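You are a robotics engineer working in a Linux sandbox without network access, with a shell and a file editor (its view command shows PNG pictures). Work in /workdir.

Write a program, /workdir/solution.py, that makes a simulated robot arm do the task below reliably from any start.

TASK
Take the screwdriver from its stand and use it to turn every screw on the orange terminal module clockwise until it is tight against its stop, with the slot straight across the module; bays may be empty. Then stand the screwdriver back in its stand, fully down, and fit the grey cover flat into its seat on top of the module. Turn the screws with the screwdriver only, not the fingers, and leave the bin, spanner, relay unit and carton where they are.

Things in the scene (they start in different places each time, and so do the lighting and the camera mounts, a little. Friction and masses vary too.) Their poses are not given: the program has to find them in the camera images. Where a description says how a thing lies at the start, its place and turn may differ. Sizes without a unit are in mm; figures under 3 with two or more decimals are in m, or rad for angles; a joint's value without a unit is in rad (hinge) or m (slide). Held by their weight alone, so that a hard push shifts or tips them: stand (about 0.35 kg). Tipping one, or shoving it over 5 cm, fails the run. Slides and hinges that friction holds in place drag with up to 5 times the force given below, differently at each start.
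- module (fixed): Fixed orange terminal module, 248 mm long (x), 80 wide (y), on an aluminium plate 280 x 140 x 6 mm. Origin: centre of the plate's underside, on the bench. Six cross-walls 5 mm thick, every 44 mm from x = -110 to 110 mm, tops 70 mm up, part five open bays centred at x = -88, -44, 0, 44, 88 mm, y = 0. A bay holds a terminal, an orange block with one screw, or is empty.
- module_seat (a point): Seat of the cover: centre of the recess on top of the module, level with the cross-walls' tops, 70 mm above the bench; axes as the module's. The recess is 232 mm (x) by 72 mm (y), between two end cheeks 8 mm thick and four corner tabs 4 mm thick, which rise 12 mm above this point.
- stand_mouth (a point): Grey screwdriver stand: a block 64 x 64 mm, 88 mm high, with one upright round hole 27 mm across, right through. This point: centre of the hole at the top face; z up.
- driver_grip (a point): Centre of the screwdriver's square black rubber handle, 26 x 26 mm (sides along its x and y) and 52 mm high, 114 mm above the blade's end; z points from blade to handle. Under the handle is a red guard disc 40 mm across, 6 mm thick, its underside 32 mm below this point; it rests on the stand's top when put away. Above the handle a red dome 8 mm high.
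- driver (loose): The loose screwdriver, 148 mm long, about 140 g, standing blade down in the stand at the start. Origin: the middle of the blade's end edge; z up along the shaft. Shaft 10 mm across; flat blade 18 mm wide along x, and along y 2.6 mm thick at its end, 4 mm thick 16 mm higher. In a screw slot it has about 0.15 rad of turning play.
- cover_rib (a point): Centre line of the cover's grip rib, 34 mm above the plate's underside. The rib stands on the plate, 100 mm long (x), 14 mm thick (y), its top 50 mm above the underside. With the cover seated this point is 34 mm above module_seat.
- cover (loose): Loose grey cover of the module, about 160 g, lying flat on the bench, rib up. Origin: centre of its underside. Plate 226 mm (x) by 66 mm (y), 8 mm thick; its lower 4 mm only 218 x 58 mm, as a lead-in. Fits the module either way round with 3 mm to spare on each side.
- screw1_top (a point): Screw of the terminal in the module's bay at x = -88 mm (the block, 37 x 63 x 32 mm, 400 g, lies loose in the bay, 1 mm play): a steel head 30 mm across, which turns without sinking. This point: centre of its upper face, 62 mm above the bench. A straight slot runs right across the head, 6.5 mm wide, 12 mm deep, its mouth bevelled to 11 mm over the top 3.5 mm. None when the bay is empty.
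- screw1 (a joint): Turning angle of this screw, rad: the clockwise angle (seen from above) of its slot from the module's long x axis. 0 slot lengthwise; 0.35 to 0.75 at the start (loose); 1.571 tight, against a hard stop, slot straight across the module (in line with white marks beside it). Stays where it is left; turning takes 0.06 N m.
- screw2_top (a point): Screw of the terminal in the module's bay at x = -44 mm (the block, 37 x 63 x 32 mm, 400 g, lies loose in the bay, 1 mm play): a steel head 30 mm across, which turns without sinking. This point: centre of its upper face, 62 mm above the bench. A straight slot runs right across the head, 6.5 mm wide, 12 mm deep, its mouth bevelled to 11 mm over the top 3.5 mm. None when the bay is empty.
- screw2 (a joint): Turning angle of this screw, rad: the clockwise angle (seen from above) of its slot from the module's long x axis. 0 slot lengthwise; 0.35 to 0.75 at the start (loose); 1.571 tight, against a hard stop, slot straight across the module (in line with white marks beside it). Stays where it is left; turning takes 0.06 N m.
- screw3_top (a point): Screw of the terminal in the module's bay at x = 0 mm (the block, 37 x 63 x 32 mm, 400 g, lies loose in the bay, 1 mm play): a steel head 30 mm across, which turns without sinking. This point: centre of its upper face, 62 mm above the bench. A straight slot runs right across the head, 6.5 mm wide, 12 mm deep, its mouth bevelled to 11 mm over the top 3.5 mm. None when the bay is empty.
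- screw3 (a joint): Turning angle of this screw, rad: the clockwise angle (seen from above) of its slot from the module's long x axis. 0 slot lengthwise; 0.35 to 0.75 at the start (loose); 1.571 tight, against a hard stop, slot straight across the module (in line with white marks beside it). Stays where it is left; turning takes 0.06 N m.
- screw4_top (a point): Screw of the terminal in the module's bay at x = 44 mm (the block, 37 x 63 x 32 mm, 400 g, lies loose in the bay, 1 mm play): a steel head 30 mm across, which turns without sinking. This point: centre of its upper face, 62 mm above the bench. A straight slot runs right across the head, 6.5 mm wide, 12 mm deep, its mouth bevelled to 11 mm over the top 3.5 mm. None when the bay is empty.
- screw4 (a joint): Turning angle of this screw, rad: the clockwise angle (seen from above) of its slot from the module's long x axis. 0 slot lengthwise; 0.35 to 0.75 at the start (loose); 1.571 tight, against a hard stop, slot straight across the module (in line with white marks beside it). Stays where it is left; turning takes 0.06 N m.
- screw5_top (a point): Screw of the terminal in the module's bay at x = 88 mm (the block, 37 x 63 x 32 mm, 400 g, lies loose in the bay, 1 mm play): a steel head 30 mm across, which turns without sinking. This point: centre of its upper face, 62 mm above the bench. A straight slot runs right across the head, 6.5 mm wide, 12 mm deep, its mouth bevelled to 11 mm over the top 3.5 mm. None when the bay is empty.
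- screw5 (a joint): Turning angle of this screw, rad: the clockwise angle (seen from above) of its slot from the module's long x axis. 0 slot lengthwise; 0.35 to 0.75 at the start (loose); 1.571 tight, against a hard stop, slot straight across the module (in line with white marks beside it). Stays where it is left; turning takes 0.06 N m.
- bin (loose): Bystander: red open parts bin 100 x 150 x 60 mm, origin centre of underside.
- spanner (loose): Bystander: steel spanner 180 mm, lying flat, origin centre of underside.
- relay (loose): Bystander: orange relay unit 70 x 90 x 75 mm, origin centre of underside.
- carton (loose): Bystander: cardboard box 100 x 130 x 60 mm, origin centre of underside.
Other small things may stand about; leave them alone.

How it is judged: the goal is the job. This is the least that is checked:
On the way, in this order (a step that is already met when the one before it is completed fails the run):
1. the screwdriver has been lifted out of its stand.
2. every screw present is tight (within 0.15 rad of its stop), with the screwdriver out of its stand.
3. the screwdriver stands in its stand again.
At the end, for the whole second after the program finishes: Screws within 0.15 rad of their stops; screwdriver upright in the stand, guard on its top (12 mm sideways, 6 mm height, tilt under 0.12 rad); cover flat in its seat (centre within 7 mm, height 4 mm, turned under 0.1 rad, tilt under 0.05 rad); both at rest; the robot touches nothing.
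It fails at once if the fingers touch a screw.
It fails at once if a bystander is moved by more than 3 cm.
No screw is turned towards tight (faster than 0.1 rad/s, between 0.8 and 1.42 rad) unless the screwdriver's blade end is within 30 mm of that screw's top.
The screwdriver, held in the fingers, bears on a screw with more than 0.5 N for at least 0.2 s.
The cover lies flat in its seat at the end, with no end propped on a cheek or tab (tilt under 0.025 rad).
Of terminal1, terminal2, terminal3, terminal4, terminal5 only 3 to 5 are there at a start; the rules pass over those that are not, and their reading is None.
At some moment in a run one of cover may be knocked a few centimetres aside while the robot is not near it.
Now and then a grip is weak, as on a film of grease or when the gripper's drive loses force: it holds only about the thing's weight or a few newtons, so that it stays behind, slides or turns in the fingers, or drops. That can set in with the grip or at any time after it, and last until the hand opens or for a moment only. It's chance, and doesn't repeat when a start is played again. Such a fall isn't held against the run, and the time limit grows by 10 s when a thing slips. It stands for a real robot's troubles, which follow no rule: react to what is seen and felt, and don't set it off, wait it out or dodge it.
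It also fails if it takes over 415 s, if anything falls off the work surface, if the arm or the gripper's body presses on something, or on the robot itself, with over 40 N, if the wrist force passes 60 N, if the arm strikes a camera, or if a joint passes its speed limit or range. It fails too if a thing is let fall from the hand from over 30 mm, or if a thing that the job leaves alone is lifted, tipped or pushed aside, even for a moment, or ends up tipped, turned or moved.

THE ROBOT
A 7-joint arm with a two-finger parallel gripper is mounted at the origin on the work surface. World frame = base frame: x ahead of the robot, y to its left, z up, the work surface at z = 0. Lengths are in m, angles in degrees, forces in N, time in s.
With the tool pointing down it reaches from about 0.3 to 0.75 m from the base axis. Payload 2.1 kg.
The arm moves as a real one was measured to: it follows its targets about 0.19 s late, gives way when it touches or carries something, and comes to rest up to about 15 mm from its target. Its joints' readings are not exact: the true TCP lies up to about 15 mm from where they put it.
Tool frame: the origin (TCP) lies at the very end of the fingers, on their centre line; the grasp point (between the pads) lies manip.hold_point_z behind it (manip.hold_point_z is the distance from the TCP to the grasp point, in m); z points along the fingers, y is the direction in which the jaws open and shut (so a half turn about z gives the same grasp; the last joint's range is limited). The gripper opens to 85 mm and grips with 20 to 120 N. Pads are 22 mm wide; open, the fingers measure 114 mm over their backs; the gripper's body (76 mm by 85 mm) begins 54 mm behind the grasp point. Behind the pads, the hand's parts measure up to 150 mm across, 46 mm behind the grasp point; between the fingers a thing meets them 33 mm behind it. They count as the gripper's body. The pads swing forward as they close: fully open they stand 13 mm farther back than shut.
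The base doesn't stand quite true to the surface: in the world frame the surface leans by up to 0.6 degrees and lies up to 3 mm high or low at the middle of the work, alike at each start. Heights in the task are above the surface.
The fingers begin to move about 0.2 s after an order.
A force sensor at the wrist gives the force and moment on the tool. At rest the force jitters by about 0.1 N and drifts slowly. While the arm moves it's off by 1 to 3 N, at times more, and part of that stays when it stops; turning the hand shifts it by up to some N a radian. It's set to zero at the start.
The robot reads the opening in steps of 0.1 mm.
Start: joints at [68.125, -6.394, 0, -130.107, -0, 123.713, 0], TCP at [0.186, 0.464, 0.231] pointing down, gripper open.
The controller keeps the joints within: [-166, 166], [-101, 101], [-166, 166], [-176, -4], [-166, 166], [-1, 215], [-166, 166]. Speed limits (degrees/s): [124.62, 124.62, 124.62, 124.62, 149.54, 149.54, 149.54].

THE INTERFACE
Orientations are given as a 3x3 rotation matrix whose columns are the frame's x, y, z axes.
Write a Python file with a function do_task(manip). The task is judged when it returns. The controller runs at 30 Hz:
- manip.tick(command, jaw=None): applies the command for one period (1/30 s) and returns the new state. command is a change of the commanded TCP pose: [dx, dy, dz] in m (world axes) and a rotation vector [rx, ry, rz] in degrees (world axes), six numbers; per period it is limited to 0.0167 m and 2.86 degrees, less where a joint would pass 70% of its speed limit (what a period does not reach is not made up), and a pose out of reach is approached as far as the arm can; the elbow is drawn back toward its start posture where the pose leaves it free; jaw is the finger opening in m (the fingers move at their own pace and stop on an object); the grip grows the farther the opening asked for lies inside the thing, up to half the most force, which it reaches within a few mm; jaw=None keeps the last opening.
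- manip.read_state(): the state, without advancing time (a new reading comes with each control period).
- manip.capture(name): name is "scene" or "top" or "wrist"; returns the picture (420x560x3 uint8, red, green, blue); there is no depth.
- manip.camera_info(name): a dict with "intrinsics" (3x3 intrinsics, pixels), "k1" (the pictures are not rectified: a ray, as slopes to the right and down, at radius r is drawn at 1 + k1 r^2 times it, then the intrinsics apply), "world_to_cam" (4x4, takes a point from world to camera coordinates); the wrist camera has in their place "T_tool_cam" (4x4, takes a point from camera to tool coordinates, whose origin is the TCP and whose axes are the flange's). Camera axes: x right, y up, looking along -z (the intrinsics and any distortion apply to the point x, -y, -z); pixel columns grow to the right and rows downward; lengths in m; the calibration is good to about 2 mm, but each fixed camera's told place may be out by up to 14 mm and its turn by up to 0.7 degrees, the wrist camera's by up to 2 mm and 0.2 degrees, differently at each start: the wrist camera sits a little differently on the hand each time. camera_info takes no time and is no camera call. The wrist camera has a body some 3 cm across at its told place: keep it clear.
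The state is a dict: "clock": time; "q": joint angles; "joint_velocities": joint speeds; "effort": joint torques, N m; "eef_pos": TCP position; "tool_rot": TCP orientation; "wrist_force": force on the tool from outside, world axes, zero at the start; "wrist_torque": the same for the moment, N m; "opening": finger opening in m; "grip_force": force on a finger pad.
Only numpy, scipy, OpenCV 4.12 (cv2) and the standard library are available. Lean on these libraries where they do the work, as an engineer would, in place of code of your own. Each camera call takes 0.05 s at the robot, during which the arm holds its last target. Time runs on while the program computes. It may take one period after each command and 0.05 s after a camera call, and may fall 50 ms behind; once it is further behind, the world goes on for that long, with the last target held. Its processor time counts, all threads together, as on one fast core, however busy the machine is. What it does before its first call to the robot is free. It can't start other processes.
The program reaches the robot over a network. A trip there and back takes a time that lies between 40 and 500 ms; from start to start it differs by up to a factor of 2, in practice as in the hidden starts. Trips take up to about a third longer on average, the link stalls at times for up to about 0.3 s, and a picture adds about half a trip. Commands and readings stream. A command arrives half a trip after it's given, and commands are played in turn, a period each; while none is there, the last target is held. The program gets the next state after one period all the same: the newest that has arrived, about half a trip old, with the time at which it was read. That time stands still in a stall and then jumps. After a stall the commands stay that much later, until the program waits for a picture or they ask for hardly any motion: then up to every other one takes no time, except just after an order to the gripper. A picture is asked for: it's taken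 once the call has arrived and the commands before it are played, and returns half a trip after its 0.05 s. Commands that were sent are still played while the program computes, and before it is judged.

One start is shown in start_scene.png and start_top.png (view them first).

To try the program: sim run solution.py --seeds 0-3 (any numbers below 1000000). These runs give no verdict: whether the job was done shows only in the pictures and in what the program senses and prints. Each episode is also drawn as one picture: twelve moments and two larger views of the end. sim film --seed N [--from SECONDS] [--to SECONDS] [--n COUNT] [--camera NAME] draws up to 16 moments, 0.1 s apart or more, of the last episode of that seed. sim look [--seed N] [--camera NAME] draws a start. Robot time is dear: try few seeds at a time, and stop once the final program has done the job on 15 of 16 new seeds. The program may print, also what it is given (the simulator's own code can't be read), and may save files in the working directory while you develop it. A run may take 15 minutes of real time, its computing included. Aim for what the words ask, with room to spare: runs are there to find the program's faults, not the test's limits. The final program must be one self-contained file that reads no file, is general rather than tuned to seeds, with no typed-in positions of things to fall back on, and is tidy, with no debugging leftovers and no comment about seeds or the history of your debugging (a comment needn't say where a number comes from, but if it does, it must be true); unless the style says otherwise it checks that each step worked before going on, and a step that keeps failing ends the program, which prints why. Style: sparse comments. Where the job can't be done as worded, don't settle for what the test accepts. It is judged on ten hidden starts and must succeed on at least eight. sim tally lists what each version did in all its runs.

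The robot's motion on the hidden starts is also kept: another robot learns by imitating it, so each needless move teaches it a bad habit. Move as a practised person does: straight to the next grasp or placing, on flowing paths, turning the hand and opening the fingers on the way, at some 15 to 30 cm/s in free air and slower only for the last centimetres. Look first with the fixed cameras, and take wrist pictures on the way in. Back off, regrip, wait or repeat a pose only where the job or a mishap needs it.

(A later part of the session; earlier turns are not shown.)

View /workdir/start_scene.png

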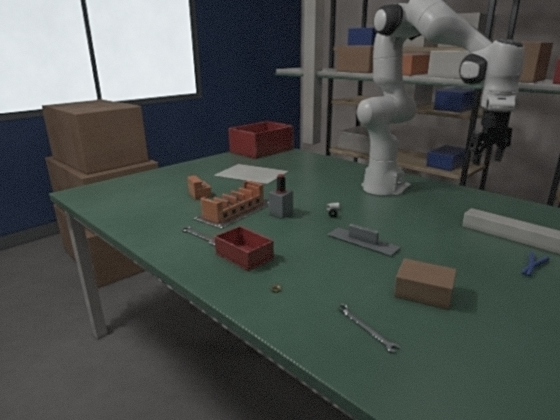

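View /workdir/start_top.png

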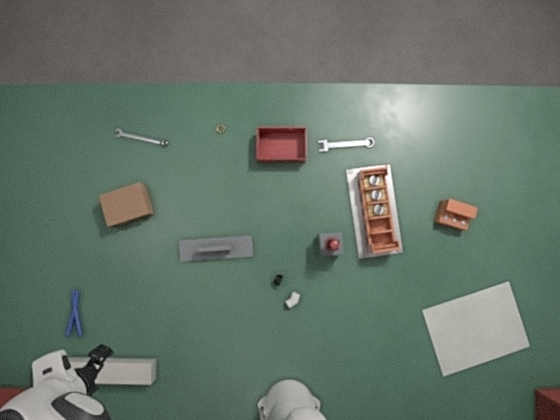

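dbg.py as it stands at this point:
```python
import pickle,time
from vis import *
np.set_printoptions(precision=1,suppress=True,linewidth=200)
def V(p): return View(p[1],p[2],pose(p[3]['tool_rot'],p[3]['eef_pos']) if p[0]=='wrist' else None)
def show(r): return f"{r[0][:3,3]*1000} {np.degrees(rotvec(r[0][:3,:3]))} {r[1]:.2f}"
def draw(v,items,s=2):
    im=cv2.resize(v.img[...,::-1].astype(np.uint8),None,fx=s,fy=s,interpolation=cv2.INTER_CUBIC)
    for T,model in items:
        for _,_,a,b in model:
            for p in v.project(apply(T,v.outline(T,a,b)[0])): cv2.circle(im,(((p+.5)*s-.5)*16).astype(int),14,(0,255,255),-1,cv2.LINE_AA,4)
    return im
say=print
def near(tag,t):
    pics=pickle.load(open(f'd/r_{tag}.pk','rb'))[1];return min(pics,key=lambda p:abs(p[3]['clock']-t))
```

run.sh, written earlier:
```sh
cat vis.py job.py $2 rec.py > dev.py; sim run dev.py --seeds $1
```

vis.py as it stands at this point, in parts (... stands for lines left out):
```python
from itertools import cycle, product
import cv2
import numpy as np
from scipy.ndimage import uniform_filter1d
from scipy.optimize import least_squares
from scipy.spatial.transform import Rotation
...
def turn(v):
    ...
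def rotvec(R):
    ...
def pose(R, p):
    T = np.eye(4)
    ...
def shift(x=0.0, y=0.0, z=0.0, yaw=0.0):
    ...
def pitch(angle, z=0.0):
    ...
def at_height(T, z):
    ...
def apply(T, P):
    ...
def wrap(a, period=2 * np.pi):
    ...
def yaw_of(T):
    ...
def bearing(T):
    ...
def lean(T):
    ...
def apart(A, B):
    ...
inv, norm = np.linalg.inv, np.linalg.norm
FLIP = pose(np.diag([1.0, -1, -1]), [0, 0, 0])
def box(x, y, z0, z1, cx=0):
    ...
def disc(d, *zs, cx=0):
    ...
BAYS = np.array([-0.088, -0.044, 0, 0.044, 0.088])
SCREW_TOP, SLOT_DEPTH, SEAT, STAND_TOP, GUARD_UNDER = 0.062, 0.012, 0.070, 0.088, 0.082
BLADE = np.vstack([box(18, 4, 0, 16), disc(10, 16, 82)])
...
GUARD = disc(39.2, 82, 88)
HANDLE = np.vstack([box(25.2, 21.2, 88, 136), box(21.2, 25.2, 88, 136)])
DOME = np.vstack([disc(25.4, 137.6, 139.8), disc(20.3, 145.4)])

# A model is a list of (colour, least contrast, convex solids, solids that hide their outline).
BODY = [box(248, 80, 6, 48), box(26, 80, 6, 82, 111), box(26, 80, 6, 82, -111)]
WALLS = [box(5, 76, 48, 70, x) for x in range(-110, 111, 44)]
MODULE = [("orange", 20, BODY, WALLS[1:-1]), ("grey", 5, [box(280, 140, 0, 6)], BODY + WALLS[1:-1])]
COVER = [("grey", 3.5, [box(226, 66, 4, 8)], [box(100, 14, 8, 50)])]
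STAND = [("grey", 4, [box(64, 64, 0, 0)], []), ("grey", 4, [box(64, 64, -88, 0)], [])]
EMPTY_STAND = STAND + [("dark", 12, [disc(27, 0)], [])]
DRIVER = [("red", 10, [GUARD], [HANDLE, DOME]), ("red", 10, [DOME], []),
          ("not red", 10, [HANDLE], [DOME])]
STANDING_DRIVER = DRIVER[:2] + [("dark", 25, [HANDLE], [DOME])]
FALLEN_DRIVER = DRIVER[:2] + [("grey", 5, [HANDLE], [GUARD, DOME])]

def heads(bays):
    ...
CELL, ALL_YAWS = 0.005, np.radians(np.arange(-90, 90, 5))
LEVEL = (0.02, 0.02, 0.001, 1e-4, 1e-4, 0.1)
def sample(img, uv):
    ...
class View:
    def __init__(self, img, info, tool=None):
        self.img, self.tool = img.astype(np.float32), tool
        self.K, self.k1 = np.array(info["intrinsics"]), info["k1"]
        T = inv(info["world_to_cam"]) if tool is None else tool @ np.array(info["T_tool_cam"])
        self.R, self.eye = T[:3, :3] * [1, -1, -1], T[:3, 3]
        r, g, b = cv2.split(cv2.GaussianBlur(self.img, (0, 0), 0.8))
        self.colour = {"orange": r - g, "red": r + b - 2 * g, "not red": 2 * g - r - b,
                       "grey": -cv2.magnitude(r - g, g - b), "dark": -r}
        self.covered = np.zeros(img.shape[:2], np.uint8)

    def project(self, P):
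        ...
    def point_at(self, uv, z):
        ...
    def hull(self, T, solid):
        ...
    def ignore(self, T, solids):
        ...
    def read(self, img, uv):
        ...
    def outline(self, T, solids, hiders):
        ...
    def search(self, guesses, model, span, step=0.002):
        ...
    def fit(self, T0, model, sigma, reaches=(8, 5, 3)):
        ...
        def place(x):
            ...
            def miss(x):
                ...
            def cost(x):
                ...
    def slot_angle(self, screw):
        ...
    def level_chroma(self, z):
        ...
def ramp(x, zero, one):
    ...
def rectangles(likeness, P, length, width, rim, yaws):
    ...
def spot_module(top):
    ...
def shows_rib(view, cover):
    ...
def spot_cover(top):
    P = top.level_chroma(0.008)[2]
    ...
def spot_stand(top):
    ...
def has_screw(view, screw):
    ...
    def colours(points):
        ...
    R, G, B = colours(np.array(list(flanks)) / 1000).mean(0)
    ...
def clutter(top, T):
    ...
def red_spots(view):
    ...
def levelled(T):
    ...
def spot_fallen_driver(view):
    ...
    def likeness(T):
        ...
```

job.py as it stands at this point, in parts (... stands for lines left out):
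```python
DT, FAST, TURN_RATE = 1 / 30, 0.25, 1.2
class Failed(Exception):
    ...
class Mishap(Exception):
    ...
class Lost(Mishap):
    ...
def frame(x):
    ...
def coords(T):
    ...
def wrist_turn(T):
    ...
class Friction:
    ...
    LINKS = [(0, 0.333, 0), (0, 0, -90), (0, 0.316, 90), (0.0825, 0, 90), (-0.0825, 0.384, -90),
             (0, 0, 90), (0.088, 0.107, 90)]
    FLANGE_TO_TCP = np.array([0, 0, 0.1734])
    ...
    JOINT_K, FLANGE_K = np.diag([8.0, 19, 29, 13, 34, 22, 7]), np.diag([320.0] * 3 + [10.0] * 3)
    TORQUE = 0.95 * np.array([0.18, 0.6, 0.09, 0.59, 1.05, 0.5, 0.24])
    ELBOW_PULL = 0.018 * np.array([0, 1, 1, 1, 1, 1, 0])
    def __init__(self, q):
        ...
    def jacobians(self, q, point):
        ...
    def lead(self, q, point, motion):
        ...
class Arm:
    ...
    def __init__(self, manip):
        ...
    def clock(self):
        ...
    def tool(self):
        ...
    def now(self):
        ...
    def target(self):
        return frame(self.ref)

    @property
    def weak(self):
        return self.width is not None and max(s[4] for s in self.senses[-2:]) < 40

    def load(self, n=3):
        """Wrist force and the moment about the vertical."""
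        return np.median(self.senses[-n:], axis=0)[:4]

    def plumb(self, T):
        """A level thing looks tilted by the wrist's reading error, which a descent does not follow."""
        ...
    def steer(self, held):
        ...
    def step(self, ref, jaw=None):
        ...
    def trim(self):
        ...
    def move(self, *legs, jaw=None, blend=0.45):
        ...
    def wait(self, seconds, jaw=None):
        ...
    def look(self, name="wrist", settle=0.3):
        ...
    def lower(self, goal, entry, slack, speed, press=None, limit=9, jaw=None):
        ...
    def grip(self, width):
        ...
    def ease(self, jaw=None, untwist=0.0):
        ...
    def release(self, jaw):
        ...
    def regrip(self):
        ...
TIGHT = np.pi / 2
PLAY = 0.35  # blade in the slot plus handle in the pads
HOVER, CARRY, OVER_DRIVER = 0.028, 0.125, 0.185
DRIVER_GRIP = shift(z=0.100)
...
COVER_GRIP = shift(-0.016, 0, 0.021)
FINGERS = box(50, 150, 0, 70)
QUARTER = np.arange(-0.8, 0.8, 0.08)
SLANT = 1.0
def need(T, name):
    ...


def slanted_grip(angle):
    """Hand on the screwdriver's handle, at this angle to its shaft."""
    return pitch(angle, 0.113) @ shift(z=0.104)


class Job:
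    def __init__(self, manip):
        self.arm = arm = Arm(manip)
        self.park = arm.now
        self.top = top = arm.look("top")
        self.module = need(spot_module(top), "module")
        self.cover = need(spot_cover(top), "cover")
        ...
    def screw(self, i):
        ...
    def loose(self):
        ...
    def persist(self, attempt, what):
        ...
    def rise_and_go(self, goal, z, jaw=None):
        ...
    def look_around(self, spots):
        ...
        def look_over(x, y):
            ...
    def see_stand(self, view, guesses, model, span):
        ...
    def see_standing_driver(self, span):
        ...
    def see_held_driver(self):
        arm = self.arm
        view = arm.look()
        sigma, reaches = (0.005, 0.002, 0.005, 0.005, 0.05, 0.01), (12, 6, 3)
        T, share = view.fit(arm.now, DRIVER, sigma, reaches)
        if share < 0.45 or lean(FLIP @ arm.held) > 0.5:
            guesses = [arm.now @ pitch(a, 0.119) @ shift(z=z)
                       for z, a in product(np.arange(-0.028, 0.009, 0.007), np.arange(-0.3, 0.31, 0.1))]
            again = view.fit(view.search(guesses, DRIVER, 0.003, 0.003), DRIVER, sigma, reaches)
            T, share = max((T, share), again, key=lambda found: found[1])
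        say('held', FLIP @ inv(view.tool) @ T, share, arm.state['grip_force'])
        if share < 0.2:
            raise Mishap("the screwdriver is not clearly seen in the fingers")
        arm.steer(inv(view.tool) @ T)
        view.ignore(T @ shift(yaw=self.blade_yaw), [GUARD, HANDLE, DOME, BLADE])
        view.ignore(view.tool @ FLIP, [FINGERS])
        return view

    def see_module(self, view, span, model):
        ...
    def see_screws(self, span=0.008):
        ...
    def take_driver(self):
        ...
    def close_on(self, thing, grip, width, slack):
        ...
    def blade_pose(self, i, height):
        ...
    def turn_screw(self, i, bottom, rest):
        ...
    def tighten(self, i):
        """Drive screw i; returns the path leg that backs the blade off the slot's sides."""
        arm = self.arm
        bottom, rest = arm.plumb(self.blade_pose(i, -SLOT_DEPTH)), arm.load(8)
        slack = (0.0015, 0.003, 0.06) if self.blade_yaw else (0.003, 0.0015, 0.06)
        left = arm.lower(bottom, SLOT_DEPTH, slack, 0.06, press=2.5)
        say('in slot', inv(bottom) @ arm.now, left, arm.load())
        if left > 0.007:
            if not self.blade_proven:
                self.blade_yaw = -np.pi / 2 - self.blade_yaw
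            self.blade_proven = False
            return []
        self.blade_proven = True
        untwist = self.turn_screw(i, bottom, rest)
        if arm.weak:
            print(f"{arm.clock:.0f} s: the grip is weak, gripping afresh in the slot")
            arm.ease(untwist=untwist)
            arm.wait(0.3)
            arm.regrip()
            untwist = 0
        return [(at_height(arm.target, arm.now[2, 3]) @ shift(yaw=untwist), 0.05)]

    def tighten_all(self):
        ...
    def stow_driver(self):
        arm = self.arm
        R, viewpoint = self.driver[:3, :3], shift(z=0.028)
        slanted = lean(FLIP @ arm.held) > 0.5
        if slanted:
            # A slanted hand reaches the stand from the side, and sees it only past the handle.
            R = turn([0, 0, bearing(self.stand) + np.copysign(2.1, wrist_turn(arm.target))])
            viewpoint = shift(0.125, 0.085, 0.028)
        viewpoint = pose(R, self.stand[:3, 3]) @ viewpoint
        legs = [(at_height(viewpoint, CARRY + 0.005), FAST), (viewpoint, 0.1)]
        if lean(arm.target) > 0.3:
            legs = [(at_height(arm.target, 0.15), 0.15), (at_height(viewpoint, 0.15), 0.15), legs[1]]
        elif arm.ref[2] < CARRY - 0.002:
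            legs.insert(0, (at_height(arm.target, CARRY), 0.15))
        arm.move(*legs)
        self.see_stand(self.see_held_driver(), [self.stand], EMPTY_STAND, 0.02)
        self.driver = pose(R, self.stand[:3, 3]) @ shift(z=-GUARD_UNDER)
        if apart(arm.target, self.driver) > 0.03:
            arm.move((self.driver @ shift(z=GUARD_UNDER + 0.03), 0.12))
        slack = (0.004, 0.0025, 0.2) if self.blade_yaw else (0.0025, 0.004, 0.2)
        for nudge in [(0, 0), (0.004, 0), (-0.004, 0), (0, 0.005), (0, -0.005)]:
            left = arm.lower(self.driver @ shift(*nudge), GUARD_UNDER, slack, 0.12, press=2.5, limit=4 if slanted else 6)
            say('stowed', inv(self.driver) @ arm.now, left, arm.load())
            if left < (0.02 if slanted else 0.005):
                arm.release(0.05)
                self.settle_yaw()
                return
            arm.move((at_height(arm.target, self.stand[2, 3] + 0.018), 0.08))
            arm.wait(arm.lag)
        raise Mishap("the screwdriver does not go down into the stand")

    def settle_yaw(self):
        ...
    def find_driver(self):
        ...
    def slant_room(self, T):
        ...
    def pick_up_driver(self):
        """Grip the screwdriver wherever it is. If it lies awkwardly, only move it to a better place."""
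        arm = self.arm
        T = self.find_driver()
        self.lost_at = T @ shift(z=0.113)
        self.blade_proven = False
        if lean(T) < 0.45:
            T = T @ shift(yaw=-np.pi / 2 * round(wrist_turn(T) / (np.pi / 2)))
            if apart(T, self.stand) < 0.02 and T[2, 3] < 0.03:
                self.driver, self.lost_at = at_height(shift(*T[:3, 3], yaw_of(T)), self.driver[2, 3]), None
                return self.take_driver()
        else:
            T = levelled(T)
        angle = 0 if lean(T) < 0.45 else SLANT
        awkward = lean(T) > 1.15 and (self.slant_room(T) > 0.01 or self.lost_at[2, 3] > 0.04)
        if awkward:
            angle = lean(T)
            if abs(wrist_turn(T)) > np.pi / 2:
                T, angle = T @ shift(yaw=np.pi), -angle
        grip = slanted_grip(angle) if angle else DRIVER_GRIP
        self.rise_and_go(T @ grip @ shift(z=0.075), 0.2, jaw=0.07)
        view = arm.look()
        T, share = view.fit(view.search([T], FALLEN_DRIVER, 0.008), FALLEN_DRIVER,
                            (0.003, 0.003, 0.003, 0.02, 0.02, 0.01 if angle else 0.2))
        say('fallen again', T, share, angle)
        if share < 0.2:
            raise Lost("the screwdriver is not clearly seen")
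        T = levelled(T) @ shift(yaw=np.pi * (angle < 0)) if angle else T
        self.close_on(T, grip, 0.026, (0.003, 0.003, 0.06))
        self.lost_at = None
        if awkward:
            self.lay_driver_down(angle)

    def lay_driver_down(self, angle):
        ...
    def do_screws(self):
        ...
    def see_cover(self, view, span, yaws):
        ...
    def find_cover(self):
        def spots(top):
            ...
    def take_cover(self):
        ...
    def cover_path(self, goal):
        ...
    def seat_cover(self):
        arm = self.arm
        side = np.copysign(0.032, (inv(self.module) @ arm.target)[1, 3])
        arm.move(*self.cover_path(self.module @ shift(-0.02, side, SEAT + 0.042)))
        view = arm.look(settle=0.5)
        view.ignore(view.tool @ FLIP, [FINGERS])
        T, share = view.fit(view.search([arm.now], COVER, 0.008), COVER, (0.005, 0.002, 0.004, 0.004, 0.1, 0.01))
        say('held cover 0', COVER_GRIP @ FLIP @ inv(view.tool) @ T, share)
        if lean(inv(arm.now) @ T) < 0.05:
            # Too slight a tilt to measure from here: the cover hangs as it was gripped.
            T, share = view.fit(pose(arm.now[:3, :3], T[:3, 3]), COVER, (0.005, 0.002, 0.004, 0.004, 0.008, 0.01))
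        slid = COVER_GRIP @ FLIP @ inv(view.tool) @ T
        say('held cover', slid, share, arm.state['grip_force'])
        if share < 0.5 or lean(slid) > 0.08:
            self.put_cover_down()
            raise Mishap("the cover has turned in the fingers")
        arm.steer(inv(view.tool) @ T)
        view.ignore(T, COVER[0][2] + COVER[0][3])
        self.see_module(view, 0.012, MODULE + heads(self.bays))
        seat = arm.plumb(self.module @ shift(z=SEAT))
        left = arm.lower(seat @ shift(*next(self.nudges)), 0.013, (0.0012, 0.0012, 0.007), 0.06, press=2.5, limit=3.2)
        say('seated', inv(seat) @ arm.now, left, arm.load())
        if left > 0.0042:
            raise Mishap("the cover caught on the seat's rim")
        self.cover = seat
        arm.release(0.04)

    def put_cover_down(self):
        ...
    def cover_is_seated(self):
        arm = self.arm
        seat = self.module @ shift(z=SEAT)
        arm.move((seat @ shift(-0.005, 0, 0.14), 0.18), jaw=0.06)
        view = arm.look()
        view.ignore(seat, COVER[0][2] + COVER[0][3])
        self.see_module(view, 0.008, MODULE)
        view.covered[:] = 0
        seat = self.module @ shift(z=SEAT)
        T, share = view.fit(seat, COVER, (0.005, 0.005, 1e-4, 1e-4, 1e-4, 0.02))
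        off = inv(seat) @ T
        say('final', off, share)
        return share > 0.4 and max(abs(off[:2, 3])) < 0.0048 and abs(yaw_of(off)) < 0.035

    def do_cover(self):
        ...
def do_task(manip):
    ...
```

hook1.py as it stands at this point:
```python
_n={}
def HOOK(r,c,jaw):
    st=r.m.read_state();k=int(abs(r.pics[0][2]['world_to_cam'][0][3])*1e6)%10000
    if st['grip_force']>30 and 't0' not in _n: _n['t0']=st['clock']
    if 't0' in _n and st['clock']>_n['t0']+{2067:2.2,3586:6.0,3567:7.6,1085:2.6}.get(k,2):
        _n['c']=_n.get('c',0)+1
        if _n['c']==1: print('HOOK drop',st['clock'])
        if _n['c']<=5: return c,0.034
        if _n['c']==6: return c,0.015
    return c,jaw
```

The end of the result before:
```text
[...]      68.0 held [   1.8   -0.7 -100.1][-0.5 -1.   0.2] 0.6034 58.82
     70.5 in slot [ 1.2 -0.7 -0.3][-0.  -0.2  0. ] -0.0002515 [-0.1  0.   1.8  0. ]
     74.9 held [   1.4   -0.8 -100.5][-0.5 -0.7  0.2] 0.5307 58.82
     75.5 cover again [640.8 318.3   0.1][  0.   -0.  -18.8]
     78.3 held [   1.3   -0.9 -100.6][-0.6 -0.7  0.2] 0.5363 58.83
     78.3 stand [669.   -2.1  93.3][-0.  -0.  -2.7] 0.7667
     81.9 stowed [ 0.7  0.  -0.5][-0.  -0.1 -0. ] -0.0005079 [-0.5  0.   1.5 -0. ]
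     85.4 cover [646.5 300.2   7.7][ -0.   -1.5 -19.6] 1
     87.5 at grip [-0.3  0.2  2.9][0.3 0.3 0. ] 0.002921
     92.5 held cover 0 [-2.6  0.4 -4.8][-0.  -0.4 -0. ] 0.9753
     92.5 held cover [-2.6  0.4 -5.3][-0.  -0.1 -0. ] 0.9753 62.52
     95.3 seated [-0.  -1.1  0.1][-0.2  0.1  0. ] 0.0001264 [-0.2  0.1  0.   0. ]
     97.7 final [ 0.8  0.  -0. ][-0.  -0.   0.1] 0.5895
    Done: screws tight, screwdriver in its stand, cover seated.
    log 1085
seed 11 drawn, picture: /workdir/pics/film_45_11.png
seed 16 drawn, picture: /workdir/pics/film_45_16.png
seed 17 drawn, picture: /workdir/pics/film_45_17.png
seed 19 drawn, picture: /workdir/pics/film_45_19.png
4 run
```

```bash
cd /workdir && cat > t9.py <<'E'
from dbg import *
exec(open('job.py').read())
def P(p,r): return pose(turn(np.radians(r)),np.array(p)/1000)
a=V(near('2067',35));b=V(near('2067',44));c=V(near('3567',68))
st=P([693.4,-22.8,93.5],[0,0,3.9])
print(b.tool[:3,3],b.eye)
m=c.fit(P([508.1,-236.8,5.7],[-1.3,-.7,-3.9]),MODULE,(0.01, 0.01, 0.002, 0.006, 0.006, 0.03))[0]
cv=c.fit(m@shift(z=.07),COVER,(0.005, 0.005, 1e-4, 1e-4, 1e-4, 0.02))[0];print(inv(m)@cv*1000)
cv2.imwrite('d/m.png',np.vstack([np.hstack([draw(a,[(P([472.1,257.3,9.5],[-33.9,-79.1,-37.4]),FALLEN_DRIVER)],1.5),draw(b,[(st,EMPTY_STAND),(b.tool@FLIP@P([97.8,1.8,-23.3],[.3,-70.9,.1]),DRIVER)],1.5)]),np.hstack([draw(c,[(cv,COVER)],1.5),draw(c,[],1.5)])]))
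E
python3 t9.py
```

View /workdir/d/m.png

```text
[ 0.7 -0.2  0.2] [ 0.6 -0.2  0.4]
[[1000.    -2.     0.    -3.3]
 [   2.  1000.     0.    -0.7]
 [  -0.    -0.  1000.    70. ]
 [   0.     0.     0.  1000. ]]
```

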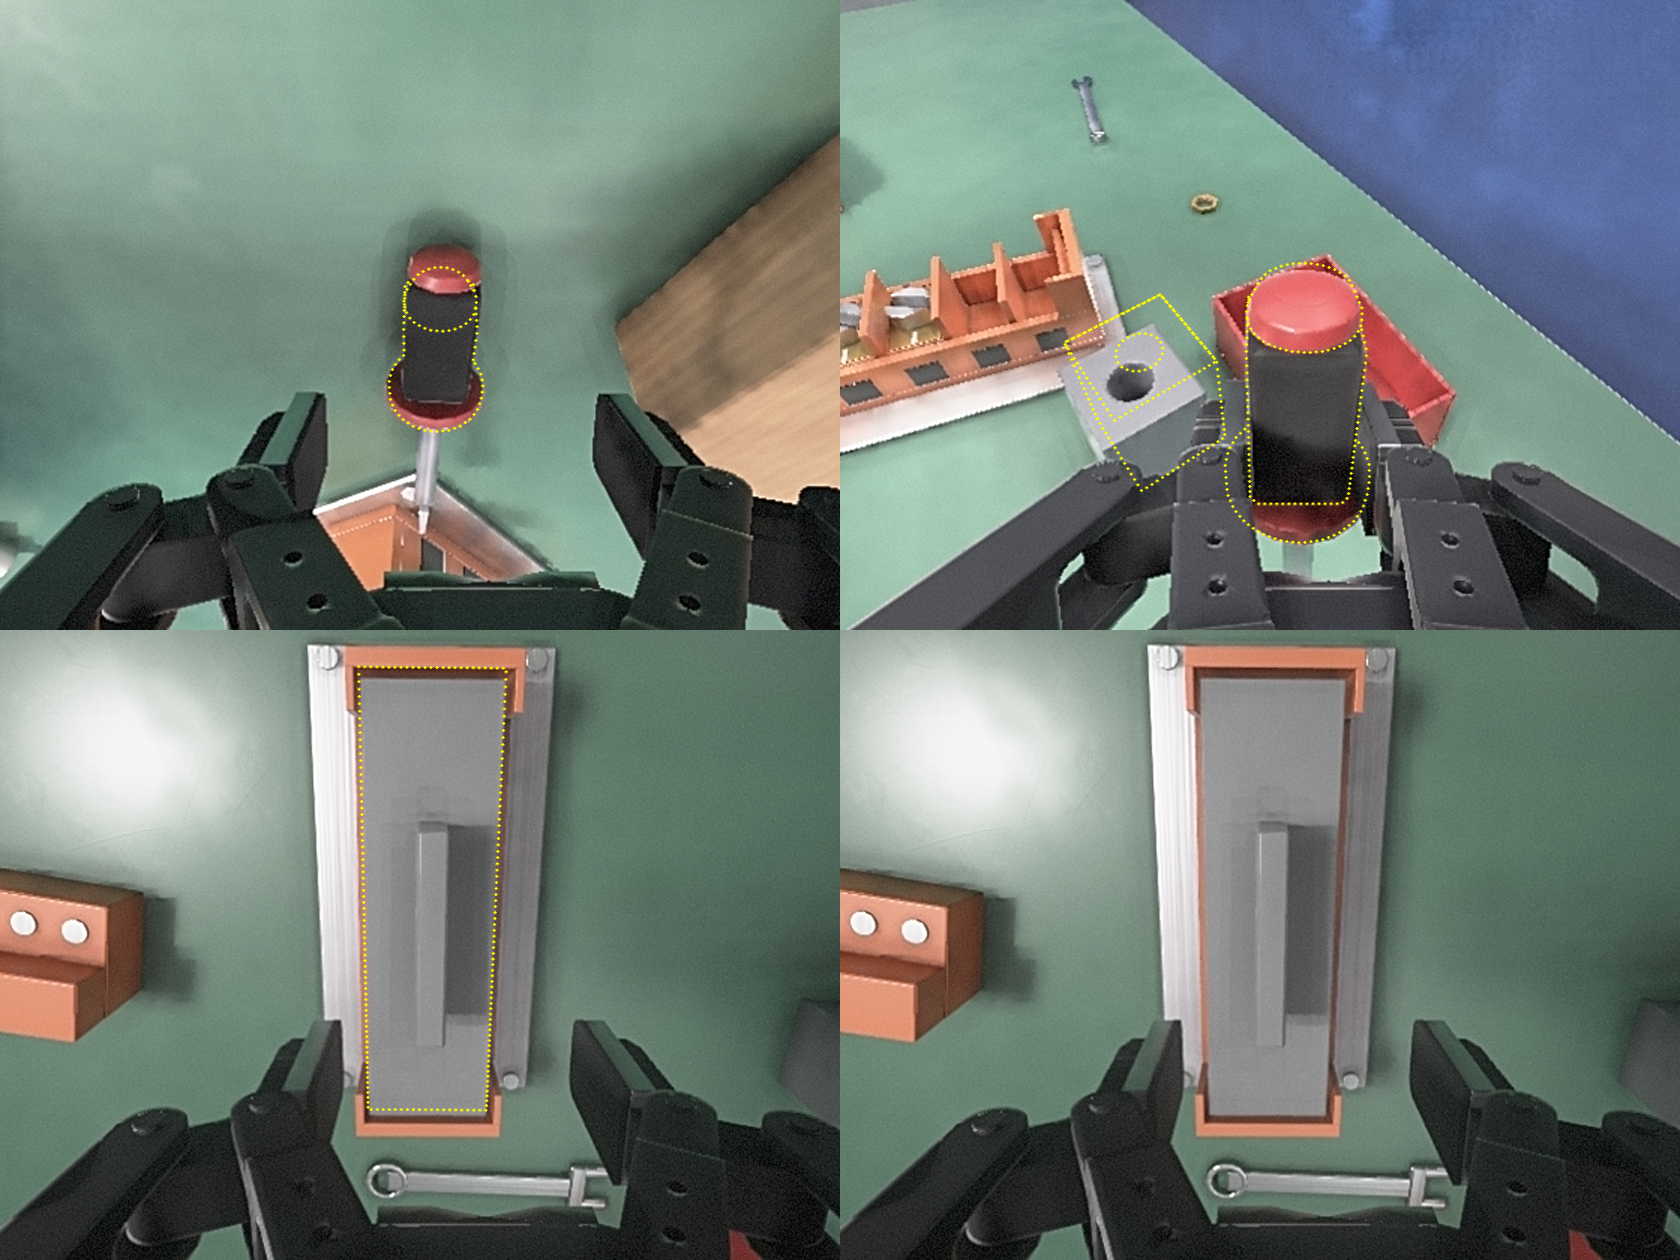

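```bash
cd /workdir && python3 - <<'E'
s=open('vis.py').read()
s=s.replace('"dark": -r}','"dark": -r, "blue": b}')
s=s.replace('STAND = [("grey", 4, [box(64, 64, 0, 0)]','SEATED_COVER = [("blue", 12, *COVER[0][2:])]\nSTAND = [("grey", 4, [box(64, 64, 0, 0)]',1)
open('vis.py','w').write(s)
E
cat > t9.py <<'E'
from dbg import *
import glob,vis
exec(open('job.py').read())
vis.say=lambda *a:None
def P(p,r): return pose(turn(np.radians(r)),np.array(p)/1000)
for f in sorted(glob.glob('d/r_*.pk')):
    pics=pickle.load(open(f,'rb'))[1];p=pics[-1]
    if p[0]!='wrist' or p[3]['opening']<.055: continue
    c=V(p);m0=spot_module(V(pics[0]));g=pose(m0[:3,:3],[*(c.tool[:2,3]),.005])@shift(.005)
    if apart(g,m0)>.06: continue
    c.ignore(g@shift(z=.07),COVER[0][2]+COVER[0][3])
    m,sh=c.fit(c.search([g],MODULE,.012),MODULE,(0.01, 0.01, 0.002, 0.006, 0.006, 0.03));m,sh=c.fit(m,MODULE,(0.01, 0.01, 0.002, 0.006, 0.006, 0.03));c.covered[:]=0
    seat=m@shift(z=.07);o=[]
    for model,sig in ((COVER,(0.005, 0.005, 1e-4, 1e-4, 1e-4, 0.02)),(SEATED_COVER,(0.005, 0.005, .005, .01, .04, 0.02))):
        r=c.fit(seat,model,sig);o.append(show((inv(seat)@r[0],r[1])))
    print(f,'%.2f'%sh,*o,sep=' | ')
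a=V(near('2067',35));b=V(near('2067',44));st=P([693.4,-22.8,93.5],[0,0,3.9])
t=time.process_time();T=spot_fallen_driver(a);print(show((T,time.process_time()-t)))
D=b.tool@FLIP@P([97.8,1.8,-23.3],[.3,-70.9,.1])
b.ignore(D, [GUARD, HANDLE, DOME, BLADE]);b.ignore(b.tool @ FLIP, [FINGERS])
r=b.fit(b.search([shift(z=z)@st for z in np.arange(-.015,.016,.005)],EMPTY_STAND,.036),EMPTY_STAND,(.005,.005,.005,.01,.01,.1),(4,3));print(show(r))
cv2.imwrite('d/m.png',np.hstack([draw(a,[(T,FALLEN_DRIVER)],1.5),draw(b,[(r[0],EMPTY_STAND),(b.tool@FLIP,[(0,0,[FINGERS],[])])],1.5)]))
E
python3 t9.py
```

View /workdir/d/m.png

```text
d/r_0950.pk | 0.80 | [-0.2 -1.  -0. ] [-0.  -0.  -0.1] 0.67 | [-0.1 -0.4 -3. ] [-0.2 -1.1  0. ] 1.00
d/r_1085.pk | 0.94 | [ 0.8 -0.1 -0. ] [-0.  -0.   0.2] 0.58 | [ 0.6 -0.6 -2.9] [-0.1 -0.9  0. ] 0.98
d/r_1184.pk | 0.90 | [ 3.5 -0.9 -0.1] [-0.   0.   0.1] 0.66 | [ 1.4 -0.4 -2.4] [-0.1 -1.9 -0.1] 0.86
d/r_1752.pk | 0.73 | [ 3.2  0.5 -0. ] [-0.  -0.  -0.1] 0.66 | [ 2.5  0.  -6.8] [-0.1 -1.8 -0.2] 0.96
d/r_2108.pk | 0.93 | [-1.9  1.8  0. ] [-0.  -0.  -0.1] 0.68 | [-1.7  1.5 -3.8] [-0.  -1.8 -0. ] 0.82
d/r_2737.pk | 0.94 | [-0.7  0.2 -0. ] [-0.  -0.   0.1] 0.91 | [-1.3  0.5 -2.4] [-0.1 -2.1  0.2] 0.81
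d/r_3567.pk | 0.91 | [-3.3 -0.7 -0. ] [-0.   0.   0.1] 0.62 | [ 0.9 -0.4 -2.2] [-0.1 -0.7  0.1] 1.00
d/r_3586.pk | 0.91 | [ 2.7  0.3 -0. ] [-0.   0.  -0.6] 0.70 | [ 1.3  0.1 -4.6] [-0.  -2.8 -0.5] 0.97
d/r_3657.pk | 0.94 | [2.4 1.8 0. ] [-0.  -0.  -0.1] 0.66 | [ 2.1  2.  -2.4] [-0.1 -1.2 -0.1] 0.69
d/r_5297.pk | 0.87 | [-2.3  1.1  0. ] [-0.  -0.  -0.1] 0.62 | [-1.6  0.7 -3.9] [-0.1 -1.9 -0.1] 0.96
d/r_5777.pk | 0.94 | [ 1.6  0.5 -0. ] [-0.  -0.   0.1] 0.62 | [ 1.7 -0.1 -1.3] [-0.1  0.1 -0. ] 0.85
d/r_6017.pk | 0.89 | [ 2.8 -0.8 -0. ] [-0.  -0.   0.5] 0.78 | [ 2.1 -0.5 -3.1] [-0.1 -1.2  0.3] 0.98
d/r_6206.pk | 0.74 | [ 1.9 -1.3  0. ] [-0. -0. -0.] 0.65 | [ 1.5 -0.4 -3.4] [ 0.  -1.  -0.1] 1.00
d/r_8409.pk | 0.94 | [ 1.7 -0.9 -0. ] [-0.  -0.  -0.8] 0.79 | [ 1.7 -0.5 -3.9] [-0.3 -1.4 -0.9] 0.93
d/r_9811.pk | 0.93 | [2.3 2.5 0. ] [-0.  -0.  -0.1] 0.57 | [ 1.   2.3 -4.9] [ 0.1 -2.9  0.1] 0.62
[463.7 259.   41.1] [-43.3 -93.9 -35. ] 0.30
[669.3  12.6 108.5] [ 0.  -0.   2.3] 0.29
```

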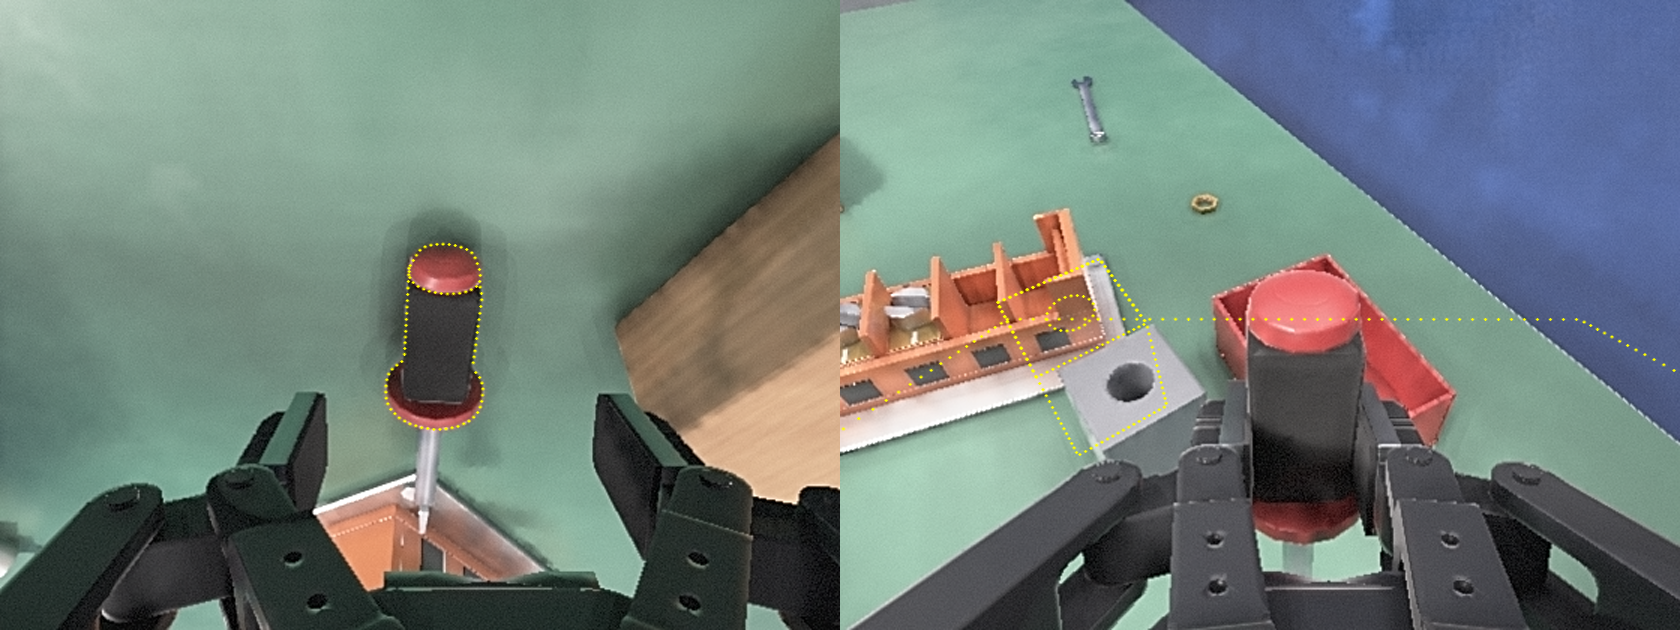

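```bash
cd /workdir && python3 - <<'E'
s=open('job.py').read()
def rep(a,b):
    global s
    assert s.count(a)==1,(s.count(a),a)
    s=s.replace(a,b)
a=s.index("        view = arm.look()\n        T, share = view.fit(view.search([T], FALLEN");b=s.index("        self.close_on(T, grip")
s=s[:a]+'''        closer = spot_fallen_driver(arm.look())
        if closer is None or apart(closer, T) > 0.05:
            raise Lost("the screwdriver is not clearly seen")
        T = levelled(closer) @ shift(yaw=np.pi * (angle < 0)) if angle else squared(closer, yaw_of(T))
'''+s[b:]
rep("            T = T @ shift(yaw=-np.pi / 2 * round(wrist_turn(T) / (np.pi / 2)))\n","            T = squared(T, bearing(T))\n")
rep('''class Job:''','''def squared(T, yaw):
    """The handle's frame, renamed by quarter turns to lie nearest this yaw."""
    return T @ shift(yaw=np.pi / 2 * round((yaw - yaw_of(T)) / (np.pi / 2)))


class Job:''')
rep('''        view.ignore(view.tool @ FLIP, [FINGERS])
        return view''','''        if not arm.slanted:
            view.ignore(view.tool @ FLIP, [FINGERS])
        return view''')
rep('''    def load(self, n=3):''','''    @property
    def slanted(self):
        return lean(FLIP @ self.held) > 0.5

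    def load(self, n=3):''')
rep("or lean(FLIP @ arm.held) > 0.5:","or arm.slanted:")
rep('''        slanted = lean(FLIP @ arm.held) > 0.5
        if slanted:''','''        heights, nudges = [0], [(0, 0), (0.004, 0), (-0.004, 0), (0, 0.005), (0, -0.005)]
        if arm.slanted:''')
rep('''            viewpoint = shift(0.125, 0.085, 0.028)
''','''            viewpoint = shift(0.125, 0.085, 0.028)
            heights, nudges = np.arange(-0.012, 0.013, 0.004), 1.5 * np.array(nudges + [(0.008, 0), (-0.008, 0)])
''')
rep("[self.stand], EMPTY_STAND, 0.02)","[shift(z=z) @ self.stand for z in heights], EMPTY_STAND, 0.03)")
rep("for nudge in [(0, 0), (0.004, 0), (-0.004, 0), (0, 0.005), (0, -0.005)]:","for nudge in nudges:")
rep("limit=4 if slanted else 6","limit=4.5")
rep("(0.02 if slanted else 0.005)","(0.015 if arm.slanted else 0.005)")
rep("            if not self.blade_proven:\n","            if not self.blade_proven and left < SLOT_DEPTH + 0.005:\n")
rep("T, share = view.fit(seat, COVER, (0.005, 0.005, 1e-4, 1e-4, 1e-4, 0.02))","T, share = view.fit(seat, SEATED_COVER, (0.005, 0.005, 0.005, 0.01, 0.04, 0.02))")
rep("max(abs(off[:2, 3])) < 0.0048 and","max(abs(off[:2, 3])) < 0.004 and off[2, 3] < 0.001 and")
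open('job.py','w').write(s)
E
cat >> t9.py <<'E'
b.covered[:]=0;b.ignore(D, [GUARD, HANDLE, DOME, BLADE])
for sig in ((.003,.003,.003,1e-4,1e-4,.1),(.005,.005,.005,.01,.01,.1)):
  t=time.process_time();r=b.fit(b.search([shift(z=z)@st for z in np.arange(-.012,.013,.004)],EMPTY_STAND,.03),EMPTY_STAND,sig,(4,3));print(show(r),time.process_time()-t)
E
python3 t9.py | tail -2
sed -i 's/{2067:2.2,3586:6.0,3567:7.6,1085:2.6}/{2067:2.2,3586:1.9,3567:2.3,1085:1.7}/' hook1.py
sh run.sh 11,16,17 hook1.py | grep -v -E "angles|turned|module|in slot|cover"
```

```text
[682.  -31.3  82.5] [-0. -0.  3.] 0.63 0.1316885860000001
[681.9 -31.7  83.1] [-0.2 -0.2  2.8] 0.61 0.15259163600000036
seed 11: ran (33.91 s, 1.18 s of it while the program computed)
  peaks (forces smoothed over 0.04 s; joint_speed as a share of its limit): {'wrist_N': 3.25, 'joint_speed': 0.62}
  printed:
      0.6 survey [0, 1, 2] {0: 0.42, 1: 0.68, 2: 0.44} 0.6117 [561.2 157.5] [665. -15.] [ 579.5 -278.9]
      4.8 stand [694.5 -21.1  94.6][-0.  -0.   3.7] 0.8158
      4.8 driver [694.7 -20.5   9.5][-0.   0.  10.6] 0.7596
      6.5 stand [693.6 -22.9  93.3][-0.  -0.   3.9] 0.8167
      6.5 driver [693.  -21.7  10.6][-0.  -0.  13.5] 0.6328
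      8.4 at grip [-0.5  0.   2.7][-0.1  0.1 -0.1] 0.002726
    HOOK drop 11.375
     12.6 held [ -22.4    1.9 -130.3][-0.1 11.7  0.2] 0.2282 0
    12 s, screws: the screwdriver is slipping in the fingers
    13 s, screws: it slipped out of the fingers
     15.6 fallen [580.8 280.3  -9.1][  8.6 -31.3  48.4] 0.8237
     18.1 fallen [600.1 310.6   4.6][ 12.5 -32.3  57.5] 0.6722
     21.4 at grip [-0.4 -0.4  2.8][ 0.3 -0.5 -0.2] 0.002769
     22.1 grip 0 -0.0103
    23 s, screws: the fingers closed on nothing
     26.0 fallen [597.2 314.2  33.1][ 22.7 -40.   34. ] 0.5588
     32.4 fallen [624.1 314.2  44.2][ 13.4 -52.3  44.7] 0.4947
    Stopped: the screwdriver fell and cannot be found
    log 2067
seed 16: ran (73.41 s, 1.23 s of it while the program computed)
  peaks (forces smoothed over 0.04 s; joint_speed as a share of its limit): {'wrist_N': 5.17, 'joint_speed': 0.6}
  printed:
      0.6 survey [0, 2, 3, 4] {0: 0.75, 2: 0.75, 3: 0.75, 4: 0.62} 0.57 [ 489.9 -233.1] [615.  40.] [425.7 134.6]
      4.3 stand [637.   44.9  94.8][-0.  -0.  -8.3] 0.8742
      4.3 driver [638.1  45.5  10.9][-0.  -0.  -1.6] 0.8558
      6.0 stand [636.4  43.   94.7][-0.  -0.  -8.2] 0.8297
      6.0 driver [637.2  43.4  11.2][-0.  -0.  -1.4] 0.75
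      7.8 at grip [-0.3 -0.4  2.1][-0.1  0.1  0.1] 0.002066
    HOOK drop 10.8417
    11 s, screws: the grip is weak
     12.9 stand [635.2  43.6  93.8][-0. -0. -8.] 0.7598
     13.0 driver [636.7  44.7  11. ][-0.  -0.  -1.4] 0.7143
     14.8 at grip [-0.4 -0.3  2.2][-0.  0. -0.] 0.002158
     19.1 held [  1.1   0.5 -98.5][-0.3 -0.7  0.1] 0.3736 58.78
     26.7 held [  0.9   0.2 -98.4][-0.4 -0.6  0.2] 0.4341 58.78
     33.6 held [  1.2   0.  -98.2][-0.4 -0.8  0.3] 0.5055 58.8
     40.9 held [  1.5   0.1 -98. ][-0.4 -1.   0.3] 0.5 58.8
     47.7 held [  1.5   0.3 -99. ][-0.4 -0.7  0.2] 0.4696 58.96
     51.2 held [  1.8  -0.2 -98.1][-0.5 -1.1  0.2] 0.5604 58.97
     51.2 stand [637.2  40.5  93.2][-0.  -0.  -8.3] 0.8381
     55.2 stowed [1.1 0.3 1.6][ 0.  -0.1 -0. ] 0.001573 [-1.4  0.4  2.1 -0. ]
     61.0 at grip [-0.3 -0.5  2.9][-0.1  0.1  0. ] 0.002914
     69.5 seated [ 0.4 -0.3  0.4][-0.1 -0.   0.1] 0.0004451 [-1.1  0.6  0.5 -0. ]
     71.9 final [ 1.2 -0.4 -2.2][-0.1 -0.7  0.1] 1
    log 3567
seed 17: ran (87.46 s, 3.73 s of it while the program computed)
  peaks (forces smoothed over 0.04 s; joint_speed as a share of its limit): {'wrist_N': 4.17, 'joint_speed': 0.48}
  printed:
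      0.5 survey [0, 2, 3] {0: 0.44, 2: 0.56, 3: 0.62} 0.5367 [602.  244.1] [490.  35.] [ 562.9 -194.4]
      3.9 stand [510.8  15.2  95. ][-0.  -0.  -9.7] 0.7961
      3.9 driver [512.2  15.5  10.4][-0.  -0.  -4.3] 0.8585
      5.5 stand [510.8  14.7  94.7][-0.  -0.  -9.5] 0.8167
      5.5 driver [511.6  15.3  10.9][-0.  -0.  -8.4] 0.656
      7.4 at grip [-0.2 -0.4  2.2][-0.   0.1  0.2] 0.002232
    HOOK drop 10.15
     11.4 held [ -1.1   0.2 -92.4][ 0.1 -2.8 -0. ] 0.1204 0
    11 s, screws: the screwdriver is not clearly seen in the fingers
    11 s, screws: it slipped out of the fingers
     14.3 fallen [590.6  65.6  37.9][-26.4 -41.5 -56.1] 0.7833
     17.3 fallen [531.9 208.6  40.6][ 98.1 -55.6  83.2] 0.6946
    17 s, screws: the screwdriver is not clearly seen
     20.8 fallen [584.7 -25.4 255.5][-100.   -68.1  -63.9] 0.5774
     27.6 fallen [767.1  58.1 116.5][-14.7 -60.8  -9.3] 0.6231
     29.5 fallen [530.7 208.5  26.4][ 86.2 -50.6  94.9] 0.7936
    29 s, screws: the screwdriver is not clearly seen
     31.9 fallen [530.8 205.8  38.3][ 93.6 -58.9  91.3] 0.9174
     35.1 fallen [608.8  70.1  -8.2][-19.5 -35.5 -57.3] 0.694
    35 s, screws: the screwdriver is not clearly seen
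     38.8 fallen [530.5 206.1  61.1][104.  -60.9  80.2] 0.4939
     45.9 fallen [732.1  21.   93.7][-23.1 -48.6 -33.9] 0.6313
     48.4 fallen [527.3 205.3  23.8][ 89.8 -53.   95.2] 0.7986
    48 s, screws: the screwdriver is not clearly seen
     51.1 fallen [530.4 204.9  53.5][101.6 -59.3  82.9] 0.9241
     54.2 fallen [610.   68.1  -8. ][-20.3 -37.2 -56.8] 0.7095
    54 s, screws: the screwdriver is not clearly seen
     58.0 fallen [537.7 211.4  17.2][ 78.2 -51.8  94.2] 0.3933
     65.0 fallen [771.9  55.7 117.9][-15.5 -63.2 -10.6] 0.6153
     67.0 fallen [530.2 207.9  27.4][ 85.8 -47.8  93.3] 0.7734
    67 s, screws: the screwdriver is not clearly seen
     69.3 fallen [530.2 205.7  36.9][ 93.9 -58.9  91.2] 0.9184
     72.5 fallen [609.   70.9  -8.3][-19.4 -35.3 -56.1] 0.6846
    72 s, screws: the screwdriver is not clearly seen
     76.2 fallen [536.3 211.5  21.3][ 80.5 -52.4  93.2] 0.3954
     83.1 fallen [732.3  21.5  96.2][-20.8 -50.2 -38.3] 0.6344
     85.4 fallen [531.  205.9  55.3][103.2 -61.9  82.3] 0.9233
    85 s, screws: the screwdriver is not clearly seen
    Stopped: screws: too many mishaps
    log 3586
seed 11 drawn, picture: /workdir/pics/film_48_11.png
seed 16 drawn, picture: /workdir/pics/film_48_16.png
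seed 17 drawn, picture: /workdir/pics/film_48_17.png
3 run
```

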